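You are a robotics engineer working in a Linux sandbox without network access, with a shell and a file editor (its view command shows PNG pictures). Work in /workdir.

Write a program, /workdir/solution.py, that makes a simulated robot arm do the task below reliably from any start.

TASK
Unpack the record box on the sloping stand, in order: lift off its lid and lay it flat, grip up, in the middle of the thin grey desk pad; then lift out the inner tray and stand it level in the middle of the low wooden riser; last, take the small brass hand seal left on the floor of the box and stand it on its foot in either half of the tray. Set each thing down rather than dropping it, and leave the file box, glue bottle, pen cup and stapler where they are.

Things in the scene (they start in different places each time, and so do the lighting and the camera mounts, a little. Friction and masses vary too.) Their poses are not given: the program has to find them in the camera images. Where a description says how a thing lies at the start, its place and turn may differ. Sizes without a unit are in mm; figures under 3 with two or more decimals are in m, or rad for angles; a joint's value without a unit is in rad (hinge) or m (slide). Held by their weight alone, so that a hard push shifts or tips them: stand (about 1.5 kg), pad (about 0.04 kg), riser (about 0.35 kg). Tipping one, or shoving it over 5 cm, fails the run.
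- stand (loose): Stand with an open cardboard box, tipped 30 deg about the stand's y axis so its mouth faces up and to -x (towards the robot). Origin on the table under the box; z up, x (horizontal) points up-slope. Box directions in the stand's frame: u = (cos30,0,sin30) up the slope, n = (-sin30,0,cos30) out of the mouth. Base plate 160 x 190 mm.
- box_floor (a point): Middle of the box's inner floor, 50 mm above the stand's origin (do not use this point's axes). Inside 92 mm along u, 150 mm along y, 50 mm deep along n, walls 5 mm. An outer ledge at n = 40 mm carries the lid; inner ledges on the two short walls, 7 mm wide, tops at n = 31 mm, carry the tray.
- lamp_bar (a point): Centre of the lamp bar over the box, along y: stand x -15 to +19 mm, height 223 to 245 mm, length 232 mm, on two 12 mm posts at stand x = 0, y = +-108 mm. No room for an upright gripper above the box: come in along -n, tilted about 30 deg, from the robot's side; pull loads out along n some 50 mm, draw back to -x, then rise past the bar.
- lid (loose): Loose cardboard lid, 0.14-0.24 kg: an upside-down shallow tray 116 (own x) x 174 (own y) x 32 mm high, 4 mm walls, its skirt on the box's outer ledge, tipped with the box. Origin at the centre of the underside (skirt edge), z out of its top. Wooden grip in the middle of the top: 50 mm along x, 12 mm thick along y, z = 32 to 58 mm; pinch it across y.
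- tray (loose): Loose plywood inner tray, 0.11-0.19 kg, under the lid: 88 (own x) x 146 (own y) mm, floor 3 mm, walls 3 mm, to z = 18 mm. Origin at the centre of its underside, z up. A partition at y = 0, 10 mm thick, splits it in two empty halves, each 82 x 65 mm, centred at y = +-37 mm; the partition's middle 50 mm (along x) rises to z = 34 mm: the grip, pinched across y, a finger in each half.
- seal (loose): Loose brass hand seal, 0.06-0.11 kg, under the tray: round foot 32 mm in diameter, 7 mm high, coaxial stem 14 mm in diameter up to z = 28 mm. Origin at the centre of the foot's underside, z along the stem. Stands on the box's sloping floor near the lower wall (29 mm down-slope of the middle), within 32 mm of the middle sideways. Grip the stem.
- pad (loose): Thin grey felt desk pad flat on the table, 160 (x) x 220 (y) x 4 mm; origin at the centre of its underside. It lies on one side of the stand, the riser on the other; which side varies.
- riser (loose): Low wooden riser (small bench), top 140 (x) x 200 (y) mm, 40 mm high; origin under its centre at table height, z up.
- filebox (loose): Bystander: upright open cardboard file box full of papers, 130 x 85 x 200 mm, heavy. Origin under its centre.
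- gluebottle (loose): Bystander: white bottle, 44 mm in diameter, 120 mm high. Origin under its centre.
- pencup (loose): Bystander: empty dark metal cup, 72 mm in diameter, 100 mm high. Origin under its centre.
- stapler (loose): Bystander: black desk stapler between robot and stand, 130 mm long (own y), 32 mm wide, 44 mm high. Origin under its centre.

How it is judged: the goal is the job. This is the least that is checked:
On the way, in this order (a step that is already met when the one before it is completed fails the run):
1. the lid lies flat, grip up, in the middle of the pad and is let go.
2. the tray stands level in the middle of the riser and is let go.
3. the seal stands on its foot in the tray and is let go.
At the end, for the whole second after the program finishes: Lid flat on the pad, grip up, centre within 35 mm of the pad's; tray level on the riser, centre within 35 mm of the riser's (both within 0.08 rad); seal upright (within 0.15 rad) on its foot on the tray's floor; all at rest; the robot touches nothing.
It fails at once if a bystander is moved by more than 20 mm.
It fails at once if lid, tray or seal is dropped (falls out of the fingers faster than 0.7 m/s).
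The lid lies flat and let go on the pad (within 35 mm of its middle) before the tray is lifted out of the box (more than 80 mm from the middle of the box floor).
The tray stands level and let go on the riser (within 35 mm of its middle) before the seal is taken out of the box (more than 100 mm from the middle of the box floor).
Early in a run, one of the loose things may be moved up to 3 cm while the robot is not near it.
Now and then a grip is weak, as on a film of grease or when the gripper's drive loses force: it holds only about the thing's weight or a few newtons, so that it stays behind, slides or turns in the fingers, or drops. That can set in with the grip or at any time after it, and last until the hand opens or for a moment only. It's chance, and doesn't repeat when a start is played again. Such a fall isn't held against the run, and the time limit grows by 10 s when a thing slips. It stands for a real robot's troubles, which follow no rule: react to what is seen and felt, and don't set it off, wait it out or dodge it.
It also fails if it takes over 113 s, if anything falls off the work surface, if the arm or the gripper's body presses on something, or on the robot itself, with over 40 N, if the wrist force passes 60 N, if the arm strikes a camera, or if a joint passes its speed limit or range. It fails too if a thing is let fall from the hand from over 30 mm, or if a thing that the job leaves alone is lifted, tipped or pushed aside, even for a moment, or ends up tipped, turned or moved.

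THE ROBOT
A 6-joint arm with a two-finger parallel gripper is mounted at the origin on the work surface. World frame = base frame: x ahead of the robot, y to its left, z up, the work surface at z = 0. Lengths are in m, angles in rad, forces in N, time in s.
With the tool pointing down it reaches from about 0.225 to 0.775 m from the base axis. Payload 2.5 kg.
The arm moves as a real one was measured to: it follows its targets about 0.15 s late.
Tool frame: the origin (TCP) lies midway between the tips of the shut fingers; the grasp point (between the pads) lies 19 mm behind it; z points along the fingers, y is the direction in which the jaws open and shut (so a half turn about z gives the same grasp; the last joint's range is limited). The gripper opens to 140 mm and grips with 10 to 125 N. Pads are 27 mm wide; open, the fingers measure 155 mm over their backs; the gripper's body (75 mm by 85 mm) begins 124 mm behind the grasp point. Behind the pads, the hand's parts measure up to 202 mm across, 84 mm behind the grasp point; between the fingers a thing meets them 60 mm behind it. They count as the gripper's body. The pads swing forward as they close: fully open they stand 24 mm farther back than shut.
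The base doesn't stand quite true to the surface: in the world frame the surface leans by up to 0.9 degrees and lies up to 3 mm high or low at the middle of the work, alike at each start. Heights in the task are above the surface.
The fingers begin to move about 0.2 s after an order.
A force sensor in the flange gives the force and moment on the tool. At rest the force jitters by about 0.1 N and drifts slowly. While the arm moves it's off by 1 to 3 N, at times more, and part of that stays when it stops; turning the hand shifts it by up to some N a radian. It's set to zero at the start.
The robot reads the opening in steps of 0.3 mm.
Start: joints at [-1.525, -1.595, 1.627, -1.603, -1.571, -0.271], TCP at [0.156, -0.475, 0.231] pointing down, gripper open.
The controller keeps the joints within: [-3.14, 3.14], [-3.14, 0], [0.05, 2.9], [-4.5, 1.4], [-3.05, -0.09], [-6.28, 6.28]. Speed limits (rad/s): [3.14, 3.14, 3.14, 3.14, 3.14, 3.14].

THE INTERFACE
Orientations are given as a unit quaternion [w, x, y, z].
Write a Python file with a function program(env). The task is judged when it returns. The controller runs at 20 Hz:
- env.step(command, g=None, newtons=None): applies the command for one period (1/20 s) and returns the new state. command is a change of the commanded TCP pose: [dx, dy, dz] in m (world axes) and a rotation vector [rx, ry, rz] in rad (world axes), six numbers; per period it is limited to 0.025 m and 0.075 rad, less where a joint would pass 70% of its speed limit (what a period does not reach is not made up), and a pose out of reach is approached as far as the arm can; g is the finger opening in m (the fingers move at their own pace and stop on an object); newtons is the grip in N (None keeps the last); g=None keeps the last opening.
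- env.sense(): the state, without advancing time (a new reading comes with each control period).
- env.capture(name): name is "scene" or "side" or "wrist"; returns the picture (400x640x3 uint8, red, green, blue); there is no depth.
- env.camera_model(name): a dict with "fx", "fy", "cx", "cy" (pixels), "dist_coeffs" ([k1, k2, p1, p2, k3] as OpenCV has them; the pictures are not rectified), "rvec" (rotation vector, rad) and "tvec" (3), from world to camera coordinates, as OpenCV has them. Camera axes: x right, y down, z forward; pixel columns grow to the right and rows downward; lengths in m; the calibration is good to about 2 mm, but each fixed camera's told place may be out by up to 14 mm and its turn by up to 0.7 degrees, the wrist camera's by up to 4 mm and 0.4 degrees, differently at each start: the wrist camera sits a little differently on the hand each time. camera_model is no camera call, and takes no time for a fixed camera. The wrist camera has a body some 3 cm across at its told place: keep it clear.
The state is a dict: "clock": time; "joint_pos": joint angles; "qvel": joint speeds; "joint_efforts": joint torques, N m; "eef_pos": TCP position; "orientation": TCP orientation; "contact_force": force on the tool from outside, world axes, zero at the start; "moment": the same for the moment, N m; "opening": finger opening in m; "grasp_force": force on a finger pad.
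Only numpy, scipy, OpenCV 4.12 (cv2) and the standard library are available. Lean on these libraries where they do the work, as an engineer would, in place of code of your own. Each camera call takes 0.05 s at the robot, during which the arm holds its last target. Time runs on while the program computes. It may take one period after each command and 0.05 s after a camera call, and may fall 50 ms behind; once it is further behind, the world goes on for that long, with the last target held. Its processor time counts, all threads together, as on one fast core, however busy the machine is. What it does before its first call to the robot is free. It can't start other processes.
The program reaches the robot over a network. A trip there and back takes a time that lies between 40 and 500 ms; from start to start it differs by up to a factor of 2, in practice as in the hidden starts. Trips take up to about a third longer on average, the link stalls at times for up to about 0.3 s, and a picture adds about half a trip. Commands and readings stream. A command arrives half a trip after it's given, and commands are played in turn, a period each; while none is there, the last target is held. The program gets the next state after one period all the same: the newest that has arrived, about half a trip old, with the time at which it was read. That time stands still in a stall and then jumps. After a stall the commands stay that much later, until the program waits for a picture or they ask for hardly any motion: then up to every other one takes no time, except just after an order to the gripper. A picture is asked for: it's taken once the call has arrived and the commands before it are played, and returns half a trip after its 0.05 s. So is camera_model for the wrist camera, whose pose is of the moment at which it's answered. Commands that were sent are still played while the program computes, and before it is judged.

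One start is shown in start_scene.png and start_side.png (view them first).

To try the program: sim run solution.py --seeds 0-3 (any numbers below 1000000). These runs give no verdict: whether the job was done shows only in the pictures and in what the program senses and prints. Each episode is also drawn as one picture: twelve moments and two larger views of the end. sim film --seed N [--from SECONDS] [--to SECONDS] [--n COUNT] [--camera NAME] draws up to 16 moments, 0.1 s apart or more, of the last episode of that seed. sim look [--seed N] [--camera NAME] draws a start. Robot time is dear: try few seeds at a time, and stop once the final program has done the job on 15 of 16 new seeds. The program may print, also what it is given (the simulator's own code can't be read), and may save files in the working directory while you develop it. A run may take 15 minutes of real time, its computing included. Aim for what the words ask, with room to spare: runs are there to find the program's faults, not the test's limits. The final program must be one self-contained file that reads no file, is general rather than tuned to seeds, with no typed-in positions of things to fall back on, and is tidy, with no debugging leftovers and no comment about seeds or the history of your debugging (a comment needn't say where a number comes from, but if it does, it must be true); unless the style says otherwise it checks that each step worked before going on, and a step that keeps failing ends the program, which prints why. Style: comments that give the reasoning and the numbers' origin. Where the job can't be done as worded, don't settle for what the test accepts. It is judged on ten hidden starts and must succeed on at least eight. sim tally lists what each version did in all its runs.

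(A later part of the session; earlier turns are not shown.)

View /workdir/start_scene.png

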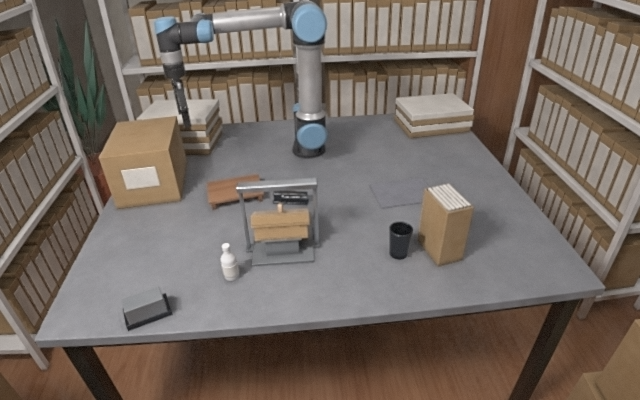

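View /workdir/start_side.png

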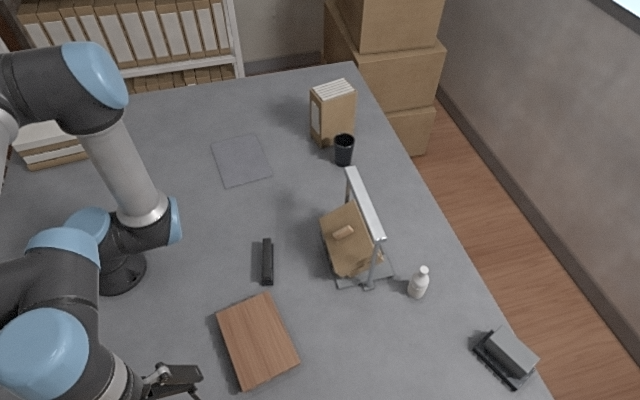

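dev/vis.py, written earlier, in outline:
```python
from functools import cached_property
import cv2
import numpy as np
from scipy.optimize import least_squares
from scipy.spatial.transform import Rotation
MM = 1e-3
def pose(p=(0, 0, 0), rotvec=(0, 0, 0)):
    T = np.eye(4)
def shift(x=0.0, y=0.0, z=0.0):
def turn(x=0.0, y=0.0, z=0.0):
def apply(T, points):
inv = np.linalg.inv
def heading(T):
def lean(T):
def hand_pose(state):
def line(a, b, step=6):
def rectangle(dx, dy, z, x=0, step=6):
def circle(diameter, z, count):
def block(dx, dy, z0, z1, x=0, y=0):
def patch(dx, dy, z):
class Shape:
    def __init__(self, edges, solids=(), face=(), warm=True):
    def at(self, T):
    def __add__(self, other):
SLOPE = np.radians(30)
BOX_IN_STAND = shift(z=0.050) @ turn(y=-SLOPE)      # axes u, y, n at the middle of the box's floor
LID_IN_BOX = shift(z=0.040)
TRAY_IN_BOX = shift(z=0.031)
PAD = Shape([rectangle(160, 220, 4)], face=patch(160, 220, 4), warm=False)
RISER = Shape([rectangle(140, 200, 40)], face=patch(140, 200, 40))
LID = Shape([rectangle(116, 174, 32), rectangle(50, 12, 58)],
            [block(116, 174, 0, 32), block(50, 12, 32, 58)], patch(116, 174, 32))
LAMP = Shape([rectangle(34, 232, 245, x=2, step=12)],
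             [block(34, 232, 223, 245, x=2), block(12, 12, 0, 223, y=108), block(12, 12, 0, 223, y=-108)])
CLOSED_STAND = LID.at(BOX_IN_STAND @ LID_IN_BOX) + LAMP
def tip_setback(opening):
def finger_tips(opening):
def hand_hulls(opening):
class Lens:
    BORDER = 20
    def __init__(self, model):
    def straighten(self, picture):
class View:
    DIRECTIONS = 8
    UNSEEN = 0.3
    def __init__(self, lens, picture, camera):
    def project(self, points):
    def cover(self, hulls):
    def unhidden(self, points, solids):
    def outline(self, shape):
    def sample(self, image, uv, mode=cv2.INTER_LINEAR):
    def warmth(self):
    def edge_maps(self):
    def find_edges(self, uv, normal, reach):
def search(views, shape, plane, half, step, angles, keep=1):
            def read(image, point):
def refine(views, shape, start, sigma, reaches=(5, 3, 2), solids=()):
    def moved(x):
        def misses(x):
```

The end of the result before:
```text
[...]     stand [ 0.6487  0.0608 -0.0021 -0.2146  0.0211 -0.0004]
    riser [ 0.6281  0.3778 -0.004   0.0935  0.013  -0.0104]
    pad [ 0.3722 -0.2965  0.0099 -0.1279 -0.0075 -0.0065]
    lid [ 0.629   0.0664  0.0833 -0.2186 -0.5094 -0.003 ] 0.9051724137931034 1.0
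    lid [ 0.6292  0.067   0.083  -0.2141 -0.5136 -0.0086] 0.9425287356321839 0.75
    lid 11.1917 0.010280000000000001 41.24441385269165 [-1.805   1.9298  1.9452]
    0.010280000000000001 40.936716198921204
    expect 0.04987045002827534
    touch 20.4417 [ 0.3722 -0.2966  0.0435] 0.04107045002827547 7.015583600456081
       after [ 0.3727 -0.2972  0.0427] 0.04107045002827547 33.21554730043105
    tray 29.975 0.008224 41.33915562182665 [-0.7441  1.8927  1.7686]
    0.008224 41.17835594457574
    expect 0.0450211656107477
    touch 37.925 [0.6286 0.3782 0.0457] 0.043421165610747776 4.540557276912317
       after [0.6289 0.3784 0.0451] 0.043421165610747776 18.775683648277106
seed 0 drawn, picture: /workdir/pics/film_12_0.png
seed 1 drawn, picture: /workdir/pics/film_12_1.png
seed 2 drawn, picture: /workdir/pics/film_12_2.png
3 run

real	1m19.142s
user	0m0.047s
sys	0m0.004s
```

```bash
cd /workdir; cat > dev/show.py <<'E'
import sys,pickle,cv2,numpy as np
log,notes=pickle.load(open(f'dev/data/{sys.argv[1]}.pkl','rb'))
ims=[]
for t,k in notes:
    if 'im' in k and (len(sys.argv)<4 or any(a in t for a in sys.argv[3:])):
        im=k['im'][...,::-1].copy(); cv2.putText(im,f"{t} {k['state']['clock']:.1f}",(5,15),0,.5,(0,255,0)); ims.append(im)
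while len(ims)%3: ims.append(ims[0]*0)
cv2.imwrite(sys.argv[2],np.vstack([np.hstack(ims[i:i+3]) for i in range(0,len(ims),3)]))
E
python3 dev/show.py b_81781 m1.png; python3 dev/show.py b_88645 m2.png lid_ tray seal
```

View /workdir/m1.png

View /workdir/m2.png

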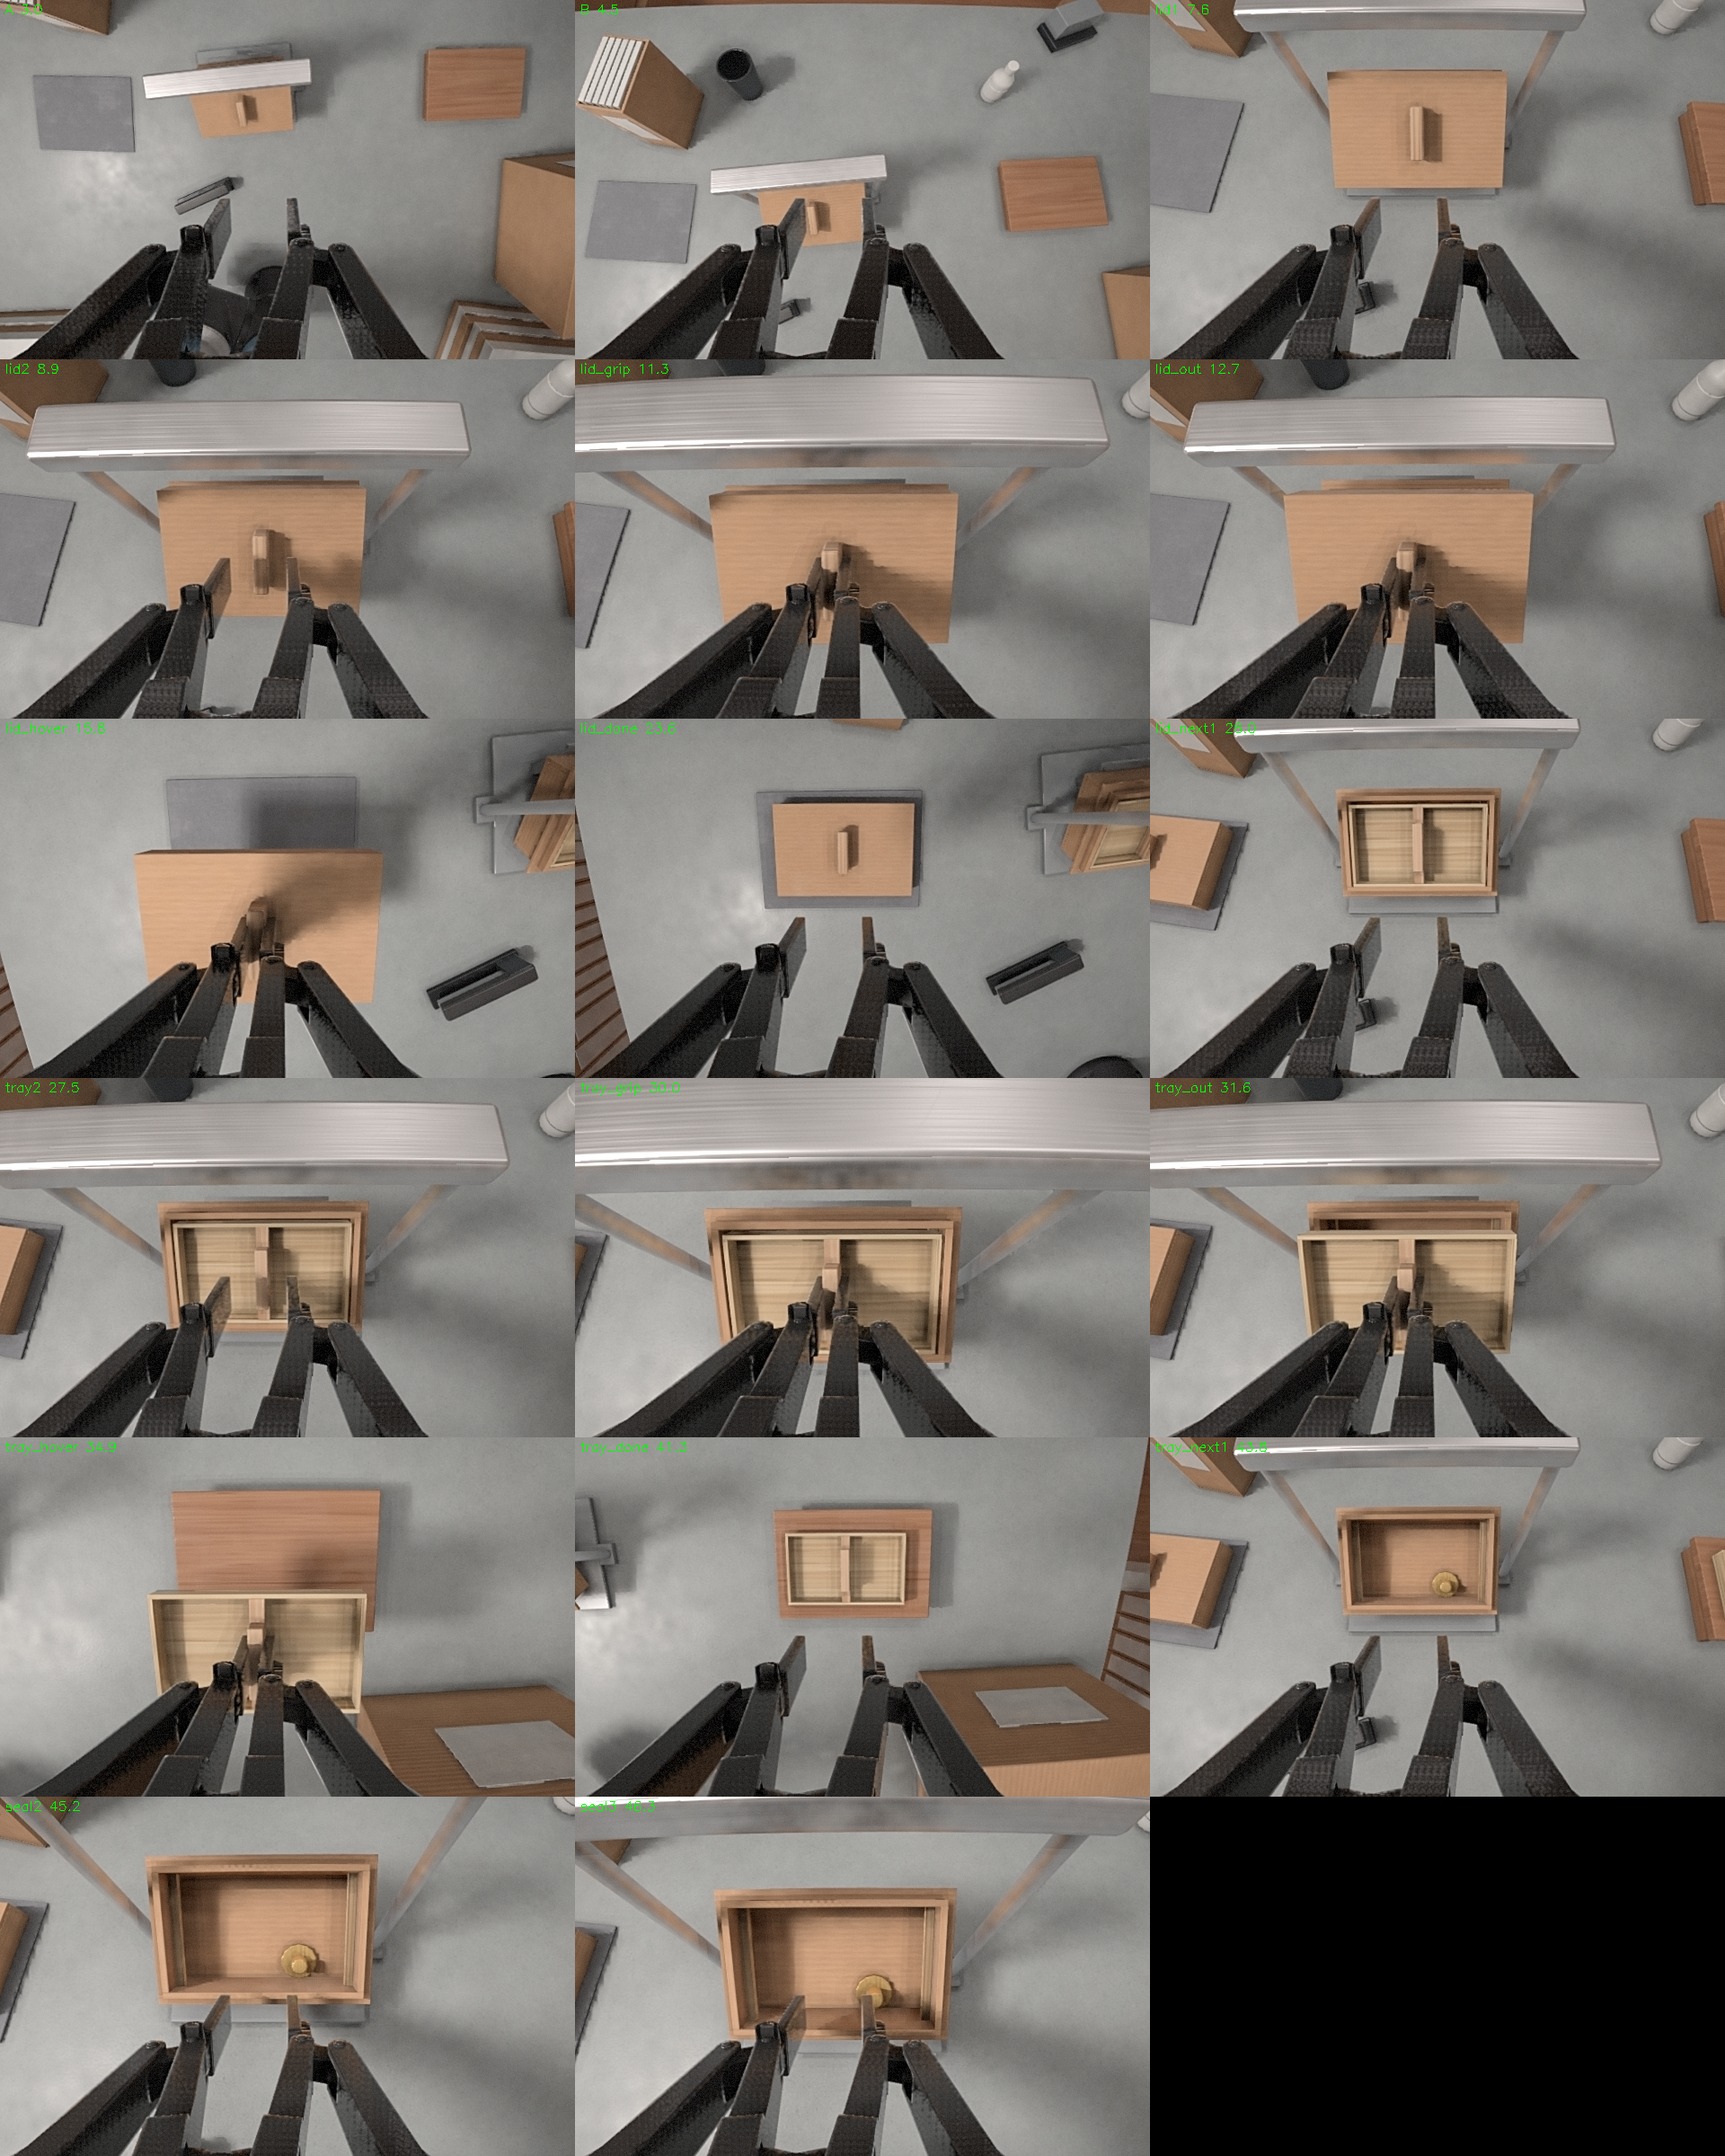

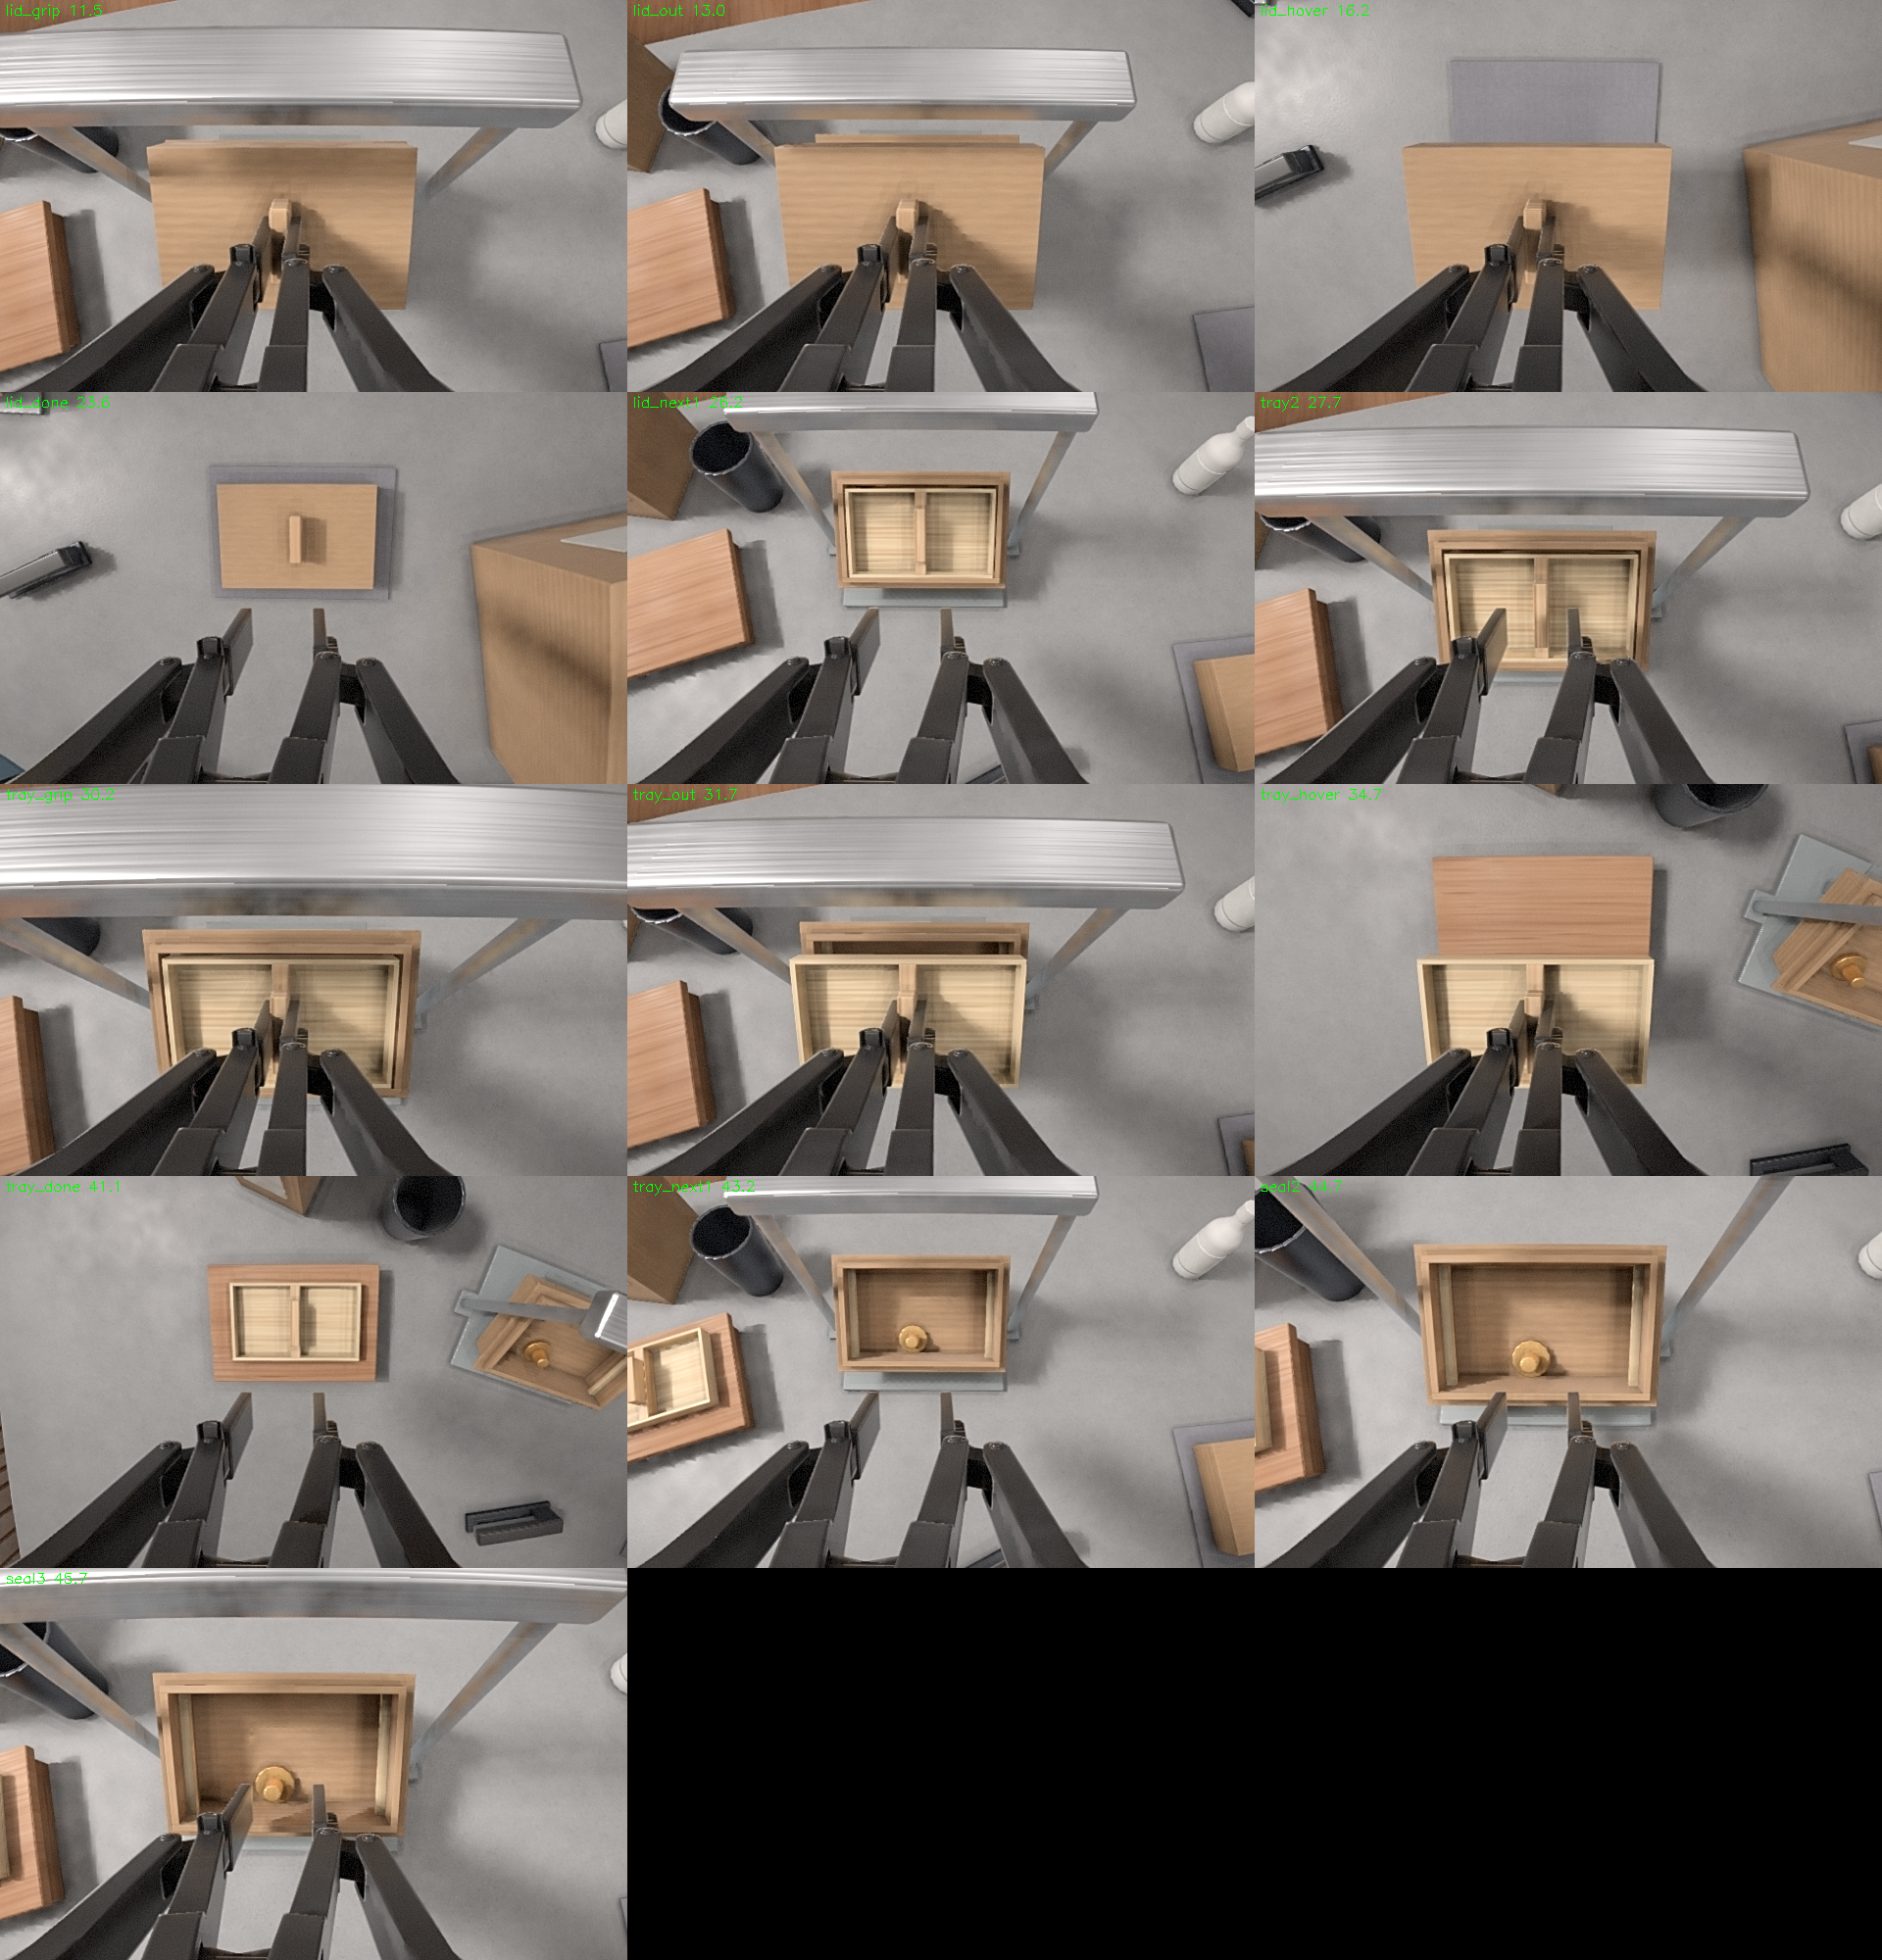

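```bash
cd /workdir; cat > dev/t2.py <<'E'
import sys,pickle,time; sys.path.insert(0,'dev')
from vis import *
np.set_printoptions(precision=4,suppress=True,linewidth=200)
def coords(T): return np.r_[T[:3,3],Rotation.from_matrix(T[:3,:3]).as_euler('ZYX')]
for tag in (81781,21635,88645):
    log,notes=pickle.load(open(f'dev/data/b_{tag}.pkl','rb')); N=dict(notes); lens=Lens(N['model']['model']); P=N['poses']
    def V(t):
        k=N[t]; H=hand_pose(k['state']); v=View(lens,k['im'],H@k['mount']); v.cover([apply(H,h) for h in hand_hulls(k['state']['opening'])]); return v
    print(tag)
    for name,sh,T0,vs in (('st',CLOSED_STAND,P['st'],'A B lid1 lid2'),('ri',RISER,P['ri'],'A B tray_hover tray_done'),('pad',PAD,P['pad'] if tag!=21635 else shift(.5367,-.4243)@turn(z=-.1),'A B lid_hover lid_done')):
        for t in vs.split():
            if t not in N: continue
            v=V(t); f=search([v],sh,shift(*T0[:2,3])@turn(z=heading(T0)),(.04,.04),.002,np.radians([-4,-2,0,2,4]))
            T,a,b=refine([v],sh,f[0][1],[.01,.01,.01,.003,.003,.1]); print('  ',name,t,coords(T),round(a,2),round(b,2), np.abs(N[t]['state']['qvel']).max().round(4))
    # carton
log,notes=pickle.load(open(f'dev/data/b_88645.pkl','rb'))
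for c,g,n,s in log:
    if 19.8<s['clock']<21.6 or 37.4<s['clock']<38.8: print(round(s['clock'],2),c[2].round(4),g,n,s['eef_pos'],s['contact_force'],round(s['grasp_force'],1),round(s['opening'],4))
r=pickle.load(open('dev/data/a_87562.pkl','rb'))
def tri(obs):
    A=np.zeros((3,3));b=np.zeros(3)
    for i,uv in obs:
        m=r[i]['model'];K=np.array([[m['fx'],0,m['cx']],[0,m['fy'],m['cy']],[0,0,1]]);C=inv(pose(m['tvec'],m['rvec']))
        d=C[:3,:3]@np.r_[cv2.undistortPoints(np.array([[uv]],float),K,m['dist_coeffs']).ravel(),1];d/=np.linalg.norm(d);M=np.eye(3)-np.outer(d,d);A+=M;b+=M@C[:3,3]
    return np.linalg.solve(A,b)
print(tri([(3,(419,85)),(4,(551,225))]),tri([(3,(596,262)),(4,(629,400))]),tri([(3,(515,218)),(4,(543,350))]))
E
python3 dev/t2.py
```

```text
81781
   st A [ 0.4824  0.0604 -0.0004  0.0903  0.0088 -0.0019] 0.88 0.76 0.0009
   st B [ 0.4825  0.0625  0.0017  0.087   0.0039 -0.0021] 0.94 0.49 0.0013
   st lid1 [0.4794 0.0585 0.0028 0.0827 0.0103 0.0002] 0.75 0.86 0.0017
   st lid2 [ 0.4802  0.0604 -0.0004  0.0839  0.0094  0.0004] 0.74 0.82 0.0026
   ri A [ 0.4887 -0.4026 -0.0043  0.0411  0.0013 -0.0036] 0.95 1.0 0.0009
   ri B [ 0.4909 -0.3975 -0.0031  0.0483  0.0009  0.0022] 0.97 1.0 0.0013
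   ri tray_hover [ 0.4939 -0.4015 -0.0015  0.0383  0.001  -0.0005] 0.75 0.96 0.0015
   ri tray_done [ 0.4938 -0.4012 -0.002   0.0391  0.0013 -0.0009] 1.0 1.0 0.0012
   pad A [ 0.4356  0.4144  0.0035 -0.0504  0.0023 -0.0009] 1.0 1.0 0.0009
   pad B [ 0.4429  0.4295  0.0068 -0.0451  0.003   0.0014] 1.0 0.98 0.0013
   pad lid_hover [ 0.4372  0.4308 -0.0021 -0.0471 -0.0004  0.0005] 0.62 1.0 0.0018
   pad lid_done [ 0.4372  0.4316 -0.0021 -0.0484  0.001  -0.0005] 1.0 1.0 0.0031
21635
   st A [ 0.4913  0.1173 -0.0015  0.5672 -0.0052  0.0005] 0.91 0.79 0.0004
   st B [ 0.4914  0.119  -0.0047  0.5649  0.0003  0.0001] 0.69 0.54 0.0009
   st lid1 [0.4888 0.1176 0.0003 0.565  0.0028 0.003 ] 0.94 0.86 0.0009
   st lid2 [0.4886 0.1187 0.001  0.5838 0.0082 0.0013] 0.59 0.83 0.003
   ri A [ 0.5253  0.4114 -0.0046  0.175  -0.0001 -0.0032] 0.98 1.0 0.0004
   ri B [ 0.5247  0.4144 -0.0016  0.1768 -0.0011 -0.0016] 0.96 1.0 0.0009
   pad A [ 0.5449 -0.4134 -0.0092 -0.1081  0.0019 -0.004 ] 1.0 1.0 0.0004
   pad B [ 0.5344 -0.4231  0.0025 -0.0819 -0.0013 -0.0012] 0.82 1.0 0.0009
   pad lid_hover [ 0.5336 -0.4288 -0.0015 -0.0986 -0.0001 -0.    ] 1.0 0.23 0.0009
88645
   st A [ 0.646   0.057  -0.0041 -0.2529 -0.0003 -0.0024] 0.82 0.42 0.0011
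   st B [ 0.6502  0.0601 -0.0006 -0.2253  0.0045 -0.0006] 0.79 1.0 0.0011
   st lid1 [ 0.6486  0.0619 -0.001  -0.2205  0.0007 -0.0014] 0.88 0.87 0.0018
   st lid2 [ 0.6496  0.0629 -0.0037 -0.2104  0.0015 -0.0003] 0.76 0.83 0.0013
   ri A [ 0.6134  0.3783 -0.0145  0.0863  0.0003 -0.0008] 0.86 0.62 0.0011
   ri B [ 0.6307  0.3815 -0.0095  0.0954  0.0014 -0.0006] 0.99 1.0 0.0011
   ri tray_hover [0.6209 0.3768 0.0023 0.0995 0.001  0.0007] 0.65 0.94 0.0009
   ri tray_done [ 0.6226  0.3803 -0.0077  0.0923 -0.0011  0.0014] 1.0 1.0 0.0016
   pad A [ 0.3724 -0.2955  0.0128 -0.1277 -0.0006  0.0015] 0.95 1.0 0.0011
   pad B [ 0.3726 -0.2941  0.0073 -0.1332  0.     -0.0019] 0.99 0.81 0.0011
   pad lid_hover [ 0.3758 -0.3028 -0.0027 -0.1362 -0.0003  0.0002] 0.56 1.0 0.0019
   pad lid_done [ 0.3851 -0.3169  0.0086 -0.1339 -0.0002 -0.0005] 0.59 1.0 0.0022
19.84 -0.0004 0 15 [ 0.372  -0.2964  0.048 ] [-0.27    2.3026 -1.6208] 40.9 0.0103
19.89 -0.0004 0 15 [ 0.372  -0.2964  0.0476] [-0.5596  2.4782 -2.1381] 40.9 0.0103
19.94 -0.0004 0 15 [ 0.372  -0.2964  0.0472] [-0.1352  3.0011 -2.0253] 40.9 0.0103
19.99 -0.0004 0 15 [ 0.372  -0.2964  0.0468] [-0.1443  2.6002 -2.0709] 40.9 0.0103
20.04 -0.0004 0 15 [ 0.372  -0.2964  0.0464] [-0.2263  2.5711 -2.0004] 40.9 0.0103
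20.09 -0.0004 0 15 [ 0.3721 -0.2964  0.046 ] [-0.4376  2.5113 -1.8342] 40.9 0.0103
20.14 -0.0004 0 15 [ 0.372  -0.2964  0.0456] [-0.0418  2.6411 -1.902 ] 40.9 0.0103
20.19 -0.0004 0 15 [ 0.372  -0.2964  0.0452] [-0.2608  2.579  -2.0745] 40.9 0.0103
20.23 -0.0004 0 15 [ 0.372  -0.2964  0.0449] [-0.0264  2.9925 -2.0626] 40.9 0.0103
20.29 -0.0004 0 15 [ 0.3721 -0.2964  0.0445] [-0.2954  2.6979 -0.4922] 41.1 0.0103
20.34 -0.0004 0 15 [ 0.3721 -0.2964  0.0441] [0.0015 2.8238 0.725 ] 41.2 0.0103
20.39 -0.0004 0 15 [ 0.3722 -0.2965  0.0438] [-0.02    3.955   2.3465] 41.3 0.0103
20.44 -0.0004 0 15 [ 0.3722 -0.2966  0.0435] [0.0292 4.3643 5.4316] 41.5 0.0103
20.49 0.0 0 15 [ 0.3723 -0.2967  0.0433] [0.3613 4.9457 7.0304] 41.7 0.0103
20.54 0.0 0 15 [ 0.3724 -0.2968  0.043 ] [1.0105 5.013  9.2196] 42.0 0.0103
20.59 0.0 0 15 [ 0.3725 -0.2968  0.0428] [-2.2685  8.3123 20.5713] 43.1 0.0103
20.64 0.0 0 15 [ 0.3726 -0.297   0.0428] [-2.916   8.8326 25.1421] 43.7 0.0103
20.68 0.0 0 15 [ 0.3726 -0.2971  0.0427] [-3.4205  9.5492 27.8695] 44.0 0.0103
20.74 0.0 0 15 [ 0.3727 -0.2972  0.0427] [-4.575  10.1835 30.1702] 44.1 0.0103
20.79 0.0 0 15 [ 0.3727 -0.2972  0.0427] [-4.7474 10.9157 30.936 ] 44.3 0.0103
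20.84 0.0 0 15 [ 0.3727 -0.2972  0.0427] [-4.8292 10.6669 31.4065] 44.4 0.0103
20.89 0.0 0 15 [ 0.3727 -0.2972  0.0427] [-5.1098 10.992  31.6809] 44.4 0.0103
20.94 0.0 0 15 [ 0.3727 -0.2972  0.0427] [-5.2111 11.0081 31.6316] 44.4 0.0103
20.99 0.0 0.04 15 [ 0.3727 -0.2972  0.0427] [-5.2575 10.8679 31.6071] 44.4 0.0103
21.04 0.0 0.04 15 [ 0.3727 -0.2972  0.0427] [-5.1188 11.1997 31.8701] 44.4 0.0103
21.09 0.0 0.04 15 [ 0.3727 -0.2972  0.0427] [-5.2485 11.2575 31.7299] 44.4 0.0103
21.14 0.0 0.04 15 [ 0.3727 -0.2972  0.0427] [-5.0138 11.2632 31.6277] 44.4 0.0103
21.19 0.0 0.04 15 [ 0.3727 -0.2972  0.0427] [-4.9771 11.0611 31.7806] 44.4 0.0103
21.24 0.0 0.04 15 [ 0.3727 -0.2972  0.0427] [-5.1231 11.0869 31.9624] 44.4 0.0103
21.29 0.0 0.04 15 [ 0.3727 -0.2972  0.0427] [-0.4745  4.8672 14.3621] 24.0 0.0111
21.34 0.0 0.04 15 [ 0.3724 -0.2968  0.0418] [-0.3498  2.6128 -0.3439] 0.0 0.0221
21.39 0.0 0.04 15 [ 0.3722 -0.2965  0.0413] [-0.2563  2.4269 -0.1255] 0.0 0.0347
21.44 0.0 0.04 15 [ 0.3721 -0.2965  0.0412] [-0.0674  2.3033 -0.3361] 0.0 0.0398
21.48 0.0 0.04 15 [ 0.3721 -0.2965  0.0411] [-0.2326  2.4576  0.13  ] 0.0 0.0401
21.54 0.0 0.04 15 [ 0.3721 -0.2965  0.0411] [0.1947 2.7096 0.0695] 0.0 0.0401
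21.59 0.0 0.04 15 [ 0.3721 -0.2965  0.0411] [-0.1489  2.2554  0.2485] 0.0 0.0401
37.42 -0.0004 0 15 [0.6285 0.3782 0.0495] [-0.6955  3.4417 -1.4712] 41.2 0.0082
37.48 -0.0004 0 15 [0.6285 0.3782 0.0491] [-0.5432  3.0464 -1.3782] 41.2 0.0082
37.52 -0.0004 0 15 [0.6285 0.3782 0.0487] [-0.469   2.9366 -1.2221] 41.2 0.0082
37.58 -0.0004 0 15 [0.6285 0.3782 0.0483] [-0.1077  2.9821 -1.0002] 41.2 0.0082
37.62 -0.0004 0 15 [0.6284 0.3782 0.0479] [-0.3118  2.3778 -0.9566] 41.2 0.0082
37.67 -0.0004 0 15 [0.6285 0.3782 0.0475] [-0.6275  2.7824 -1.3098] 41.2 0.0082
37.73 -0.0004 0 15 [0.6284 0.3782 0.0471] [-0.9019  2.9397 -1.7517] 41.2 0.0082
37.77 -0.0004 0 15 [0.6284 0.3782 0.0467] [-0.225   2.6915 -1.3398] 41.2 0.0082
37.83 -0.0004 0 15 [0.6284 0.3782 0.0463] [-0.1417  2.9298 -1.2928] 41.2 0.0082
37.88 -0.0004 0 15 [0.6285 0.3782 0.046 ] [-0.6845  3.1759  0.5661] 41.3 0.0082
37.92 -0.0004 0 15 [0.6286 0.3782 0.0457] [-0.9075  2.7068  2.73  ] 41.6 0.0082
37.98 0.0 0 15 [0.6286 0.3783 0.0455] [-1.8184  2.6973  5.992 ] 41.9 0.0082
38.02 0.0 0 15 [0.6287 0.3783 0.0454] [-2.5879  1.7867  8.7496] 42.2 0.0082
38.08 0.0 0 15 [0.6287 0.3783 0.0453] [-2.6921  1.9846  9.9623] 42.3 0.0082
38.12 0.0 0 15 [0.6288 0.3783 0.0451] [-4.0715  0.9811 13.1122] 42.6 0.0082
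38.17 0.0 0 15 [0.6288 0.3783 0.0451] [-5.4762  0.2284 16.191 ] 42.9 0.0082
38.23 0.0 0 15 [0.6289 0.3784 0.0451] [-5.0633  0.7303 16.3264] 43.0 0.0082
38.27 0.0 0 15 [0.6289 0.3784 0.0451] [-5.2977  0.8633 16.6173] 43.0 0.0082
38.33 0.0 0 15 [0.6289 0.3784 0.0451] [-4.9948  0.5169 16.6497] 43.0 0.0082
38.38 0.0 0 15 [0.6289 0.3784 0.0451] [-5.3784  0.6355 16.7917] 43.0 0.0082
38.42 0.0 0 15 [0.6289 0.3784 0.0451] [-5.0675  0.6547 16.9651] 43.0 0.0082
38.48 0.0 0.04 15 [0.6289 0.3784 0.0451] [-5.496   0.6623 16.7905] 43.0 0.0082
38.52 0.0 0.04 15 [0.6289 0.3784 0.0451] [-5.0768  0.5815 16.8912] 43.0 0.0082
38.58 0.0 0.04 15 [0.6289 0.3784 0.045 ] [-5.2227  0.5786 16.8898] 43.0 0.0082
38.62 0.0 0.04 15 [0.6289 0.3784 0.0451] [-5.1788  0.3028 16.566 ] 43.0 0.0082
38.67 0.0 0.04 15 [0.6289 0.3784 0.0451] [-5.4692  0.5195 16.9848] 43.0 0.0082
38.73 0.0 0.04 15 [0.6289 0.3784 0.045 ] [-5.3135  0.6534 16.9132] 43.0 0.0082
38.77 0.0 0.04 15 [0.6289 0.3784 0.0451] [-3.4067  2.1801  8.4219] 22.4 0.0093
[ 0.3293 -0.505   0.0042] [ 0.1082 -0.5049  0.2801] [ 0.0298 -0.5324  0.0135]
```

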